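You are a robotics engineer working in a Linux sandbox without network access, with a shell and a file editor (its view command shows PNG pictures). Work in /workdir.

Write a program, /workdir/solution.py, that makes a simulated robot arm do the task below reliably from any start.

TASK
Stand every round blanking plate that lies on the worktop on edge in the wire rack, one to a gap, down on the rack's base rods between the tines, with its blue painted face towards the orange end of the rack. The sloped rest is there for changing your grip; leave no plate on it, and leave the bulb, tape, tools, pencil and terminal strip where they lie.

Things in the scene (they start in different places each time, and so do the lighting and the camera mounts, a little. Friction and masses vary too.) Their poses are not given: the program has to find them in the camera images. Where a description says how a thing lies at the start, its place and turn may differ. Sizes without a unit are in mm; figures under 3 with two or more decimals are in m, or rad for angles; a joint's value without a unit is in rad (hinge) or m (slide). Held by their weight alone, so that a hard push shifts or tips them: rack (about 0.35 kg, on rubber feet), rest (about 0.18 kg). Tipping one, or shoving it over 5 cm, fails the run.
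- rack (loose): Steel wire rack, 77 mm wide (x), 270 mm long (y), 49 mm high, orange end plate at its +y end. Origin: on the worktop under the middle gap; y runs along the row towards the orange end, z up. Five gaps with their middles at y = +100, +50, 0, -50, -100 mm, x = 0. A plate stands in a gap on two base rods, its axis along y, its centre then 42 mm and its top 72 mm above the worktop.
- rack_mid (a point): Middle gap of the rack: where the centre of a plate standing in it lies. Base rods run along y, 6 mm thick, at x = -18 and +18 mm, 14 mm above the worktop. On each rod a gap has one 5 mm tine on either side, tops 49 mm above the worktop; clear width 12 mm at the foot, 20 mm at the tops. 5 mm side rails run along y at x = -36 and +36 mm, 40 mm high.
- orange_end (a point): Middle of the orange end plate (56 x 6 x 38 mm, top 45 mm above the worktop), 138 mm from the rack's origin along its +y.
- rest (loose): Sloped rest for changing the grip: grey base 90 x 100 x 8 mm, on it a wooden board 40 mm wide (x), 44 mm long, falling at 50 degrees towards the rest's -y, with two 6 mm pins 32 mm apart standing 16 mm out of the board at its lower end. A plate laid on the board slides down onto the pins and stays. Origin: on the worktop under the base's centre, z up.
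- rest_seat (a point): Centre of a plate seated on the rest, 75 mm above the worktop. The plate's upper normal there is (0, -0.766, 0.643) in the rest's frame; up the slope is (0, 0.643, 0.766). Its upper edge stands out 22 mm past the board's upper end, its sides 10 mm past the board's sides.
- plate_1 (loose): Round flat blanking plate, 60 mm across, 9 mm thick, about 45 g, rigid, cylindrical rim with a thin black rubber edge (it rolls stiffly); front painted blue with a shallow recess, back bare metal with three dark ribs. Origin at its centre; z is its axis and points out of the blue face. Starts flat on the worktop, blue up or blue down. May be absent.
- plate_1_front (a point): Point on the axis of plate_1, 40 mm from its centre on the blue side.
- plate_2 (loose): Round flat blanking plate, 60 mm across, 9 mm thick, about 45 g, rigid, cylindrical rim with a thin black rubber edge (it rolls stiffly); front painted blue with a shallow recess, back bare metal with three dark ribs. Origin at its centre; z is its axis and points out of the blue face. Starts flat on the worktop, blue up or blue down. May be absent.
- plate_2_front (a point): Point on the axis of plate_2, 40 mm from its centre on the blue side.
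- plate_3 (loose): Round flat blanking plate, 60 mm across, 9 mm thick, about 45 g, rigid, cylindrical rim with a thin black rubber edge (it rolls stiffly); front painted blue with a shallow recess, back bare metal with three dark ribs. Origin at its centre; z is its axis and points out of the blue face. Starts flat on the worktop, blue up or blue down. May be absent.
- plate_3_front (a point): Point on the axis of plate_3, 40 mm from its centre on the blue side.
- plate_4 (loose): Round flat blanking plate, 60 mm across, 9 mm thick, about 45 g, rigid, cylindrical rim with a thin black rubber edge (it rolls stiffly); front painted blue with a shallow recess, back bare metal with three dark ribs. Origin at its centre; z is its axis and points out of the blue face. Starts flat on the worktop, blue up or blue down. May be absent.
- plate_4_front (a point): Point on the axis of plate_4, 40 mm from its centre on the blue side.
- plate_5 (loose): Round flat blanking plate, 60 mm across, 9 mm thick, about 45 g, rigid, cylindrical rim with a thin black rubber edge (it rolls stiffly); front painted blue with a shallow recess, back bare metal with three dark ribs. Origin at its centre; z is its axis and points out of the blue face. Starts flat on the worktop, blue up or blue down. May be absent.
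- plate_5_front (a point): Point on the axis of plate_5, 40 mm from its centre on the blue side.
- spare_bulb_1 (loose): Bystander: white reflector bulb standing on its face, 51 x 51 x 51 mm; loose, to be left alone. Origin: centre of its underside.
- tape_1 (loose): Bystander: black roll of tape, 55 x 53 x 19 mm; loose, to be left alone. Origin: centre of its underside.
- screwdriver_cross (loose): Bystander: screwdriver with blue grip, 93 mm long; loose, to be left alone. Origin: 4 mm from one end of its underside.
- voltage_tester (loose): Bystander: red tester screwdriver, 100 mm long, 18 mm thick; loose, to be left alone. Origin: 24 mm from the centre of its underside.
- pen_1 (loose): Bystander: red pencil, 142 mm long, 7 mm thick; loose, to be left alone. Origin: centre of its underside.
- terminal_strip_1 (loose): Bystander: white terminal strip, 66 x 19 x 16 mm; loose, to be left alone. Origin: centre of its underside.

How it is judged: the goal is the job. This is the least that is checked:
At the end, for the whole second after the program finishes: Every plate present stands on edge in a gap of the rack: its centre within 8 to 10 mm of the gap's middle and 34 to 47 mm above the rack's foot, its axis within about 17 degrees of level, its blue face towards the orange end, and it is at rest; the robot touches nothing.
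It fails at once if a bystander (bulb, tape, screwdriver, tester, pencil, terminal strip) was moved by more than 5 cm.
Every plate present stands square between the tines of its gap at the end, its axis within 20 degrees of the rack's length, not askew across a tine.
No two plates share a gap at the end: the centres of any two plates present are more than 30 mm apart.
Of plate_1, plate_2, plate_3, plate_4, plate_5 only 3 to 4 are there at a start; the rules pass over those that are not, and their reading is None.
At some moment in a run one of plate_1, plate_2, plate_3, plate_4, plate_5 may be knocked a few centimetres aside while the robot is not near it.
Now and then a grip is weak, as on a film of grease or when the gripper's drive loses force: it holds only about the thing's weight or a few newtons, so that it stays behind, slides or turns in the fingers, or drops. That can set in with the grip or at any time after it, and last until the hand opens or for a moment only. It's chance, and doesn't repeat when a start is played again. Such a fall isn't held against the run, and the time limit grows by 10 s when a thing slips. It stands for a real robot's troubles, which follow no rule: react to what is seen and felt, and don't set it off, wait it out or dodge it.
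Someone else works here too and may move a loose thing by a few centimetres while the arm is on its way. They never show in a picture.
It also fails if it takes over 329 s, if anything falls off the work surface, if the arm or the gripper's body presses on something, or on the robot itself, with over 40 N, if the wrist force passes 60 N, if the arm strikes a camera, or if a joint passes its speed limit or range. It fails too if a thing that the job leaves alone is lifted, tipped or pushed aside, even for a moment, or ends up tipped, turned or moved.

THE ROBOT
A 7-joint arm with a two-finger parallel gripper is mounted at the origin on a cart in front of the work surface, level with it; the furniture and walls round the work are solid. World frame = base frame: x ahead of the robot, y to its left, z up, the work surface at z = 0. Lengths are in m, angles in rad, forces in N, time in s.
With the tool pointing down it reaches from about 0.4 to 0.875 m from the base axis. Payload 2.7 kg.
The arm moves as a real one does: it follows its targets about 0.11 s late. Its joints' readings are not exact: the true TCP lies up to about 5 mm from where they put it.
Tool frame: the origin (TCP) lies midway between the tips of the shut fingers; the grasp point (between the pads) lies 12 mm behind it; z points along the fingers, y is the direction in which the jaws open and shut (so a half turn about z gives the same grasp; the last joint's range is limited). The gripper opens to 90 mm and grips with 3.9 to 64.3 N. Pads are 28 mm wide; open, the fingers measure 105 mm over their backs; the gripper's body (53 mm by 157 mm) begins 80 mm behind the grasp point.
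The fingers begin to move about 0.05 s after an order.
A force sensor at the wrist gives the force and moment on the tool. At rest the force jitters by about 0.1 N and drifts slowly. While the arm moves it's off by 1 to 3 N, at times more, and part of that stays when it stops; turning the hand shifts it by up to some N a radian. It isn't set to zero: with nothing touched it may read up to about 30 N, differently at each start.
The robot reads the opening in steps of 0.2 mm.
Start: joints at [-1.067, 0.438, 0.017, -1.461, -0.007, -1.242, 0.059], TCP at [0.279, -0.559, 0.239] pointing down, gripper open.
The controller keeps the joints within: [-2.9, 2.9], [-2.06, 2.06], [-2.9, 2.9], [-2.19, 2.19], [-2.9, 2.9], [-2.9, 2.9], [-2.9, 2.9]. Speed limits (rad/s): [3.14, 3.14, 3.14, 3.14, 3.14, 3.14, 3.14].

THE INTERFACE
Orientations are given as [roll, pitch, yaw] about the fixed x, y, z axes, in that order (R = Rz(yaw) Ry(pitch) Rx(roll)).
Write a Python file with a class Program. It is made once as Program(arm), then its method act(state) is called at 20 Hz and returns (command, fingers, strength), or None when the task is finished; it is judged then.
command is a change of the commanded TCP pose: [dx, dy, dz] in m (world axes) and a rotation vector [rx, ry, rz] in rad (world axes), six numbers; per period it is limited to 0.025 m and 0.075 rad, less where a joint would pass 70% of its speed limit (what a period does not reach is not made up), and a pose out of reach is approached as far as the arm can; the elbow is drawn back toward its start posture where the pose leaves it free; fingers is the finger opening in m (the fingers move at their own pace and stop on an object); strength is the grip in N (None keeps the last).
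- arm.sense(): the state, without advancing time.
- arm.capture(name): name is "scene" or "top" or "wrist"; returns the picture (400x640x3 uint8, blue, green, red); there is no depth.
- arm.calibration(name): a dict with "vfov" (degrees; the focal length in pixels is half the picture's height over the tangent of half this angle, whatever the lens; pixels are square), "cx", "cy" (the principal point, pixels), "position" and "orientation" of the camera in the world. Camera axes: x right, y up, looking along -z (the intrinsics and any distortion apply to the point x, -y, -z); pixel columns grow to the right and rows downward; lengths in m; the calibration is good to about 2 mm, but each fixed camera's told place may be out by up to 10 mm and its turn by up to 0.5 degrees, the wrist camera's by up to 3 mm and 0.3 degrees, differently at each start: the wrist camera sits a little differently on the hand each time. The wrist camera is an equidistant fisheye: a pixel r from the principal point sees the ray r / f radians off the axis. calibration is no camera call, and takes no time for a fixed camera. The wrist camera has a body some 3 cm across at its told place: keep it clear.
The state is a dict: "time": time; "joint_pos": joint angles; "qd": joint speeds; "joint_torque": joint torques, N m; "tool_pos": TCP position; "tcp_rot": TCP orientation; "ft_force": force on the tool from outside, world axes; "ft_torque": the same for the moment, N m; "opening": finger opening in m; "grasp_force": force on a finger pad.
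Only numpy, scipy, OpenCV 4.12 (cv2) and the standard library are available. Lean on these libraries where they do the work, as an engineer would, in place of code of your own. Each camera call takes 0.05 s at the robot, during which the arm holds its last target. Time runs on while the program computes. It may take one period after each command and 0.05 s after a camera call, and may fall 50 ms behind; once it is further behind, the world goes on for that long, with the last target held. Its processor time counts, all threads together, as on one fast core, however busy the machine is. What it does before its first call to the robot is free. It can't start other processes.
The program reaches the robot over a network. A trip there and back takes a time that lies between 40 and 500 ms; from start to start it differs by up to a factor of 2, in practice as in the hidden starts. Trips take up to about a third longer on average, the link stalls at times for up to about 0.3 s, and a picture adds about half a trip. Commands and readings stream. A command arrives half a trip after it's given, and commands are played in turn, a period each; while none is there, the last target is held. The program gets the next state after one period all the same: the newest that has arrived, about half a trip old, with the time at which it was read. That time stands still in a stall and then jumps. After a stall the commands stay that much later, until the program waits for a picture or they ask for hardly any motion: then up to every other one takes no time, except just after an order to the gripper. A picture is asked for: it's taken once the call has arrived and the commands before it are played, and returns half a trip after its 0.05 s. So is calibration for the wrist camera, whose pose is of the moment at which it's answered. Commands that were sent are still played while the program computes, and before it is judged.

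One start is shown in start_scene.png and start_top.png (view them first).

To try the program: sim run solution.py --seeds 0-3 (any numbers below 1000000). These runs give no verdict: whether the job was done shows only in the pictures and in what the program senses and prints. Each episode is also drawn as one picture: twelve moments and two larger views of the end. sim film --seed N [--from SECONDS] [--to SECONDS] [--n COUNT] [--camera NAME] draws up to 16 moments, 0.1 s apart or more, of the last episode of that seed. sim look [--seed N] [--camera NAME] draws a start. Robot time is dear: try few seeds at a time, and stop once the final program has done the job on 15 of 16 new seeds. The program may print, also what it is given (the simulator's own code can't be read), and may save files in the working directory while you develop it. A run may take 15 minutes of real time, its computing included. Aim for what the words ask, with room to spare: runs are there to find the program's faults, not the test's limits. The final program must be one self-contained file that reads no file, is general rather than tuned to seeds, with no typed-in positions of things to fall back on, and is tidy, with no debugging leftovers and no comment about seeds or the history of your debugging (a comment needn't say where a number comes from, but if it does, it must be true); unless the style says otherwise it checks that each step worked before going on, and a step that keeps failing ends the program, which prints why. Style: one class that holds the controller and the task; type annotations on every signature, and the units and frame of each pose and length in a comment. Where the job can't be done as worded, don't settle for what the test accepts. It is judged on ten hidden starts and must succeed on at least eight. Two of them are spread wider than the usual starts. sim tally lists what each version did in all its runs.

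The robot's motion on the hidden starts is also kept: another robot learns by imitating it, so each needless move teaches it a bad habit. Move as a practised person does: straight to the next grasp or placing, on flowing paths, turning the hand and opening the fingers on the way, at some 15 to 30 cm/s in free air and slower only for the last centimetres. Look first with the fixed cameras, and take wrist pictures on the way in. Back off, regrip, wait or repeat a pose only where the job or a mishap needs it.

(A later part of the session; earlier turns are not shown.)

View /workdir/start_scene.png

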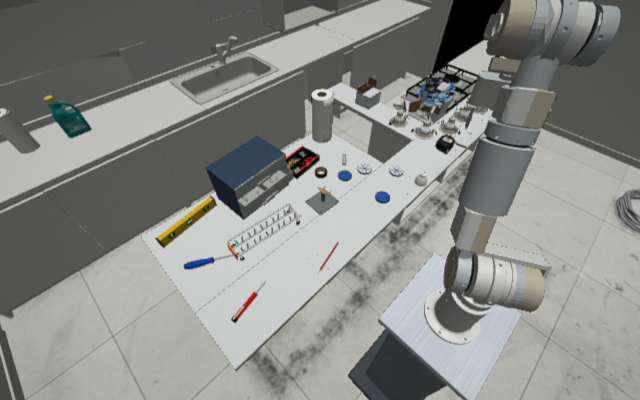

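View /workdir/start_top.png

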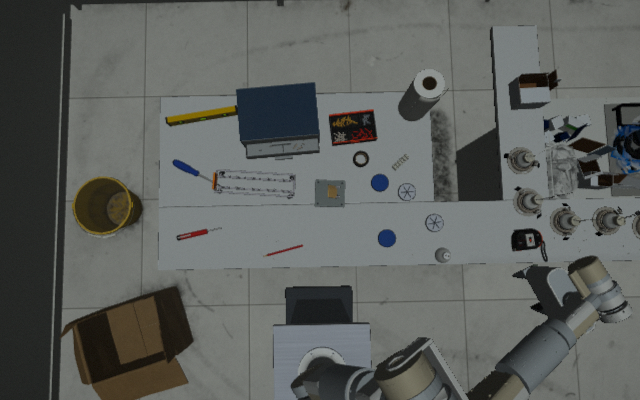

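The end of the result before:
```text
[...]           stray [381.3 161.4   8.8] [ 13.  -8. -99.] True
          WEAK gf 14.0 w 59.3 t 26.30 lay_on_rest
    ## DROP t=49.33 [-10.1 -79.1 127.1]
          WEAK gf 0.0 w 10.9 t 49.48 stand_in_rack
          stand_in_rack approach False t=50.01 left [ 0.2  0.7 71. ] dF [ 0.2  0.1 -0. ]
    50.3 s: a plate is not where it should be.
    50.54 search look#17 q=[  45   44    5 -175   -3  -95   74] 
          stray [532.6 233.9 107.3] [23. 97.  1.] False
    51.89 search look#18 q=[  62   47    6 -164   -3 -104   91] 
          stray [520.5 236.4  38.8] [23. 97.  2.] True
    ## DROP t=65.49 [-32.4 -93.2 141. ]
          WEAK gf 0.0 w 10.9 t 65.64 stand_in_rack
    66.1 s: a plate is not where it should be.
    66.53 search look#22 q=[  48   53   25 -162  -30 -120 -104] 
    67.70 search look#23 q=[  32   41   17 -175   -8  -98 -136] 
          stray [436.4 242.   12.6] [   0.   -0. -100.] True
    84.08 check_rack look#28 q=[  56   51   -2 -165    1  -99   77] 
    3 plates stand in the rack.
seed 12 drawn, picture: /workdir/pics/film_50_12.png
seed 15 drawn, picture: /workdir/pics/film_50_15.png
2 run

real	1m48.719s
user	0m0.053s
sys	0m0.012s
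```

View /workdir/pics/film_50_12.png

```bash
cd /workdir && python3 dev/show.py 12:4,5,15,16,19,20,27,28,29; cat dev/show.py
```

View /workdir/m.png

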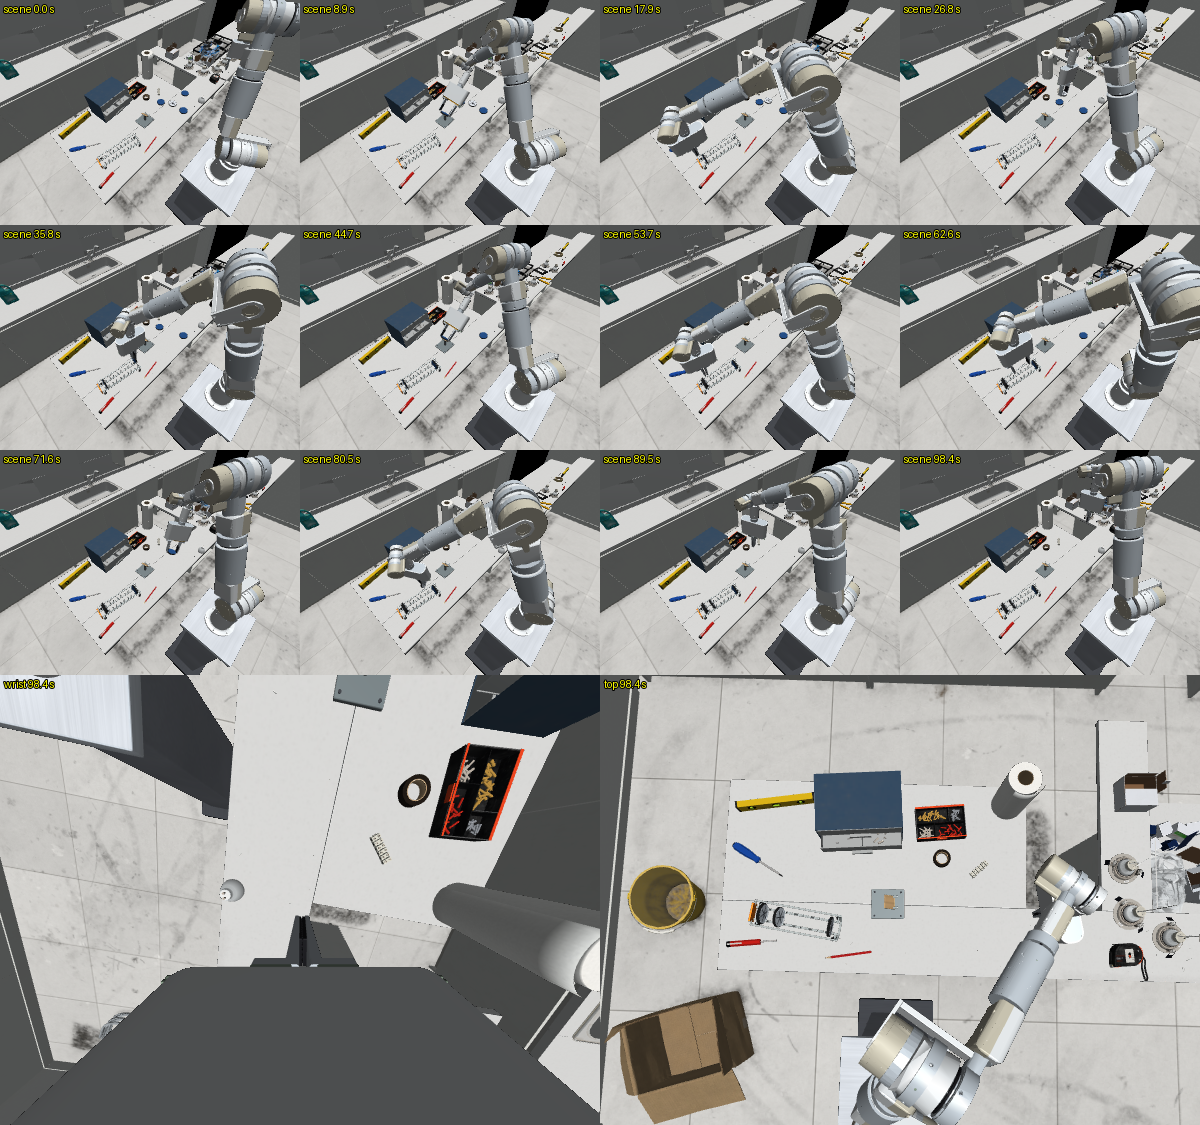

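```text
import sys,pickle; sys.path.insert(0,'dev')
exec(open('solution.py').read())
def load(k):
    d=pickle.load(open(f'data/r{k}.pkl','rb'))
    for v in d['views']: v['image']=v['image'].astype(np.float32)/200
    return d
def pic(v,k=2,crop=(130,60,380,270),txt=''):
    x,y,w,h=crop
    im=cv2.resize(np.clip(v['image']*220*(0.75+0.25*v['clear'][...,None]),0,255).astype(np.uint8)[y:y+h,x:x+w],None,fx=k,fy=k,interpolation=cv2.INTER_CUBIC)
    for n,p in v.get('fits',[]):
        for u in project(v,transform(p,globals()[n](eye_in(v,p))[:,0])): cv2.circle(im,tuple(np.round((u-(x,y)+.5)*k-.5).astype(int).tolist()),1,(0,0,255),-1)
    return cv2.putText(im,txt,(4,22),0,.7,(0,200,0),2)
def sheet(ims,n):
    ims=ims+[ims[0]*0]*(-len(ims)%n); cv2.imwrite('m.png',np.vstack([np.hstack(ims[i:i+n]) for i in range(0,len(ims),n)]))
if __name__=='__main__':
    ims=[]
    for a in sys.argv[1:]:
        k,_,idx=a.partition(':');d=load(k);I=[int(i) for i in idx.split(',')] if idx else range(len(d['views']))
        ims+=[(d['views'][i],f'{k}:{i}') for i in I]
    if len(ims)<=4: sheet([pic(v,2.5,txt=t) for v,t in ims],2)
    else: sheet([pic(v,1.25,txt=t) for v,t in ims],4)
```

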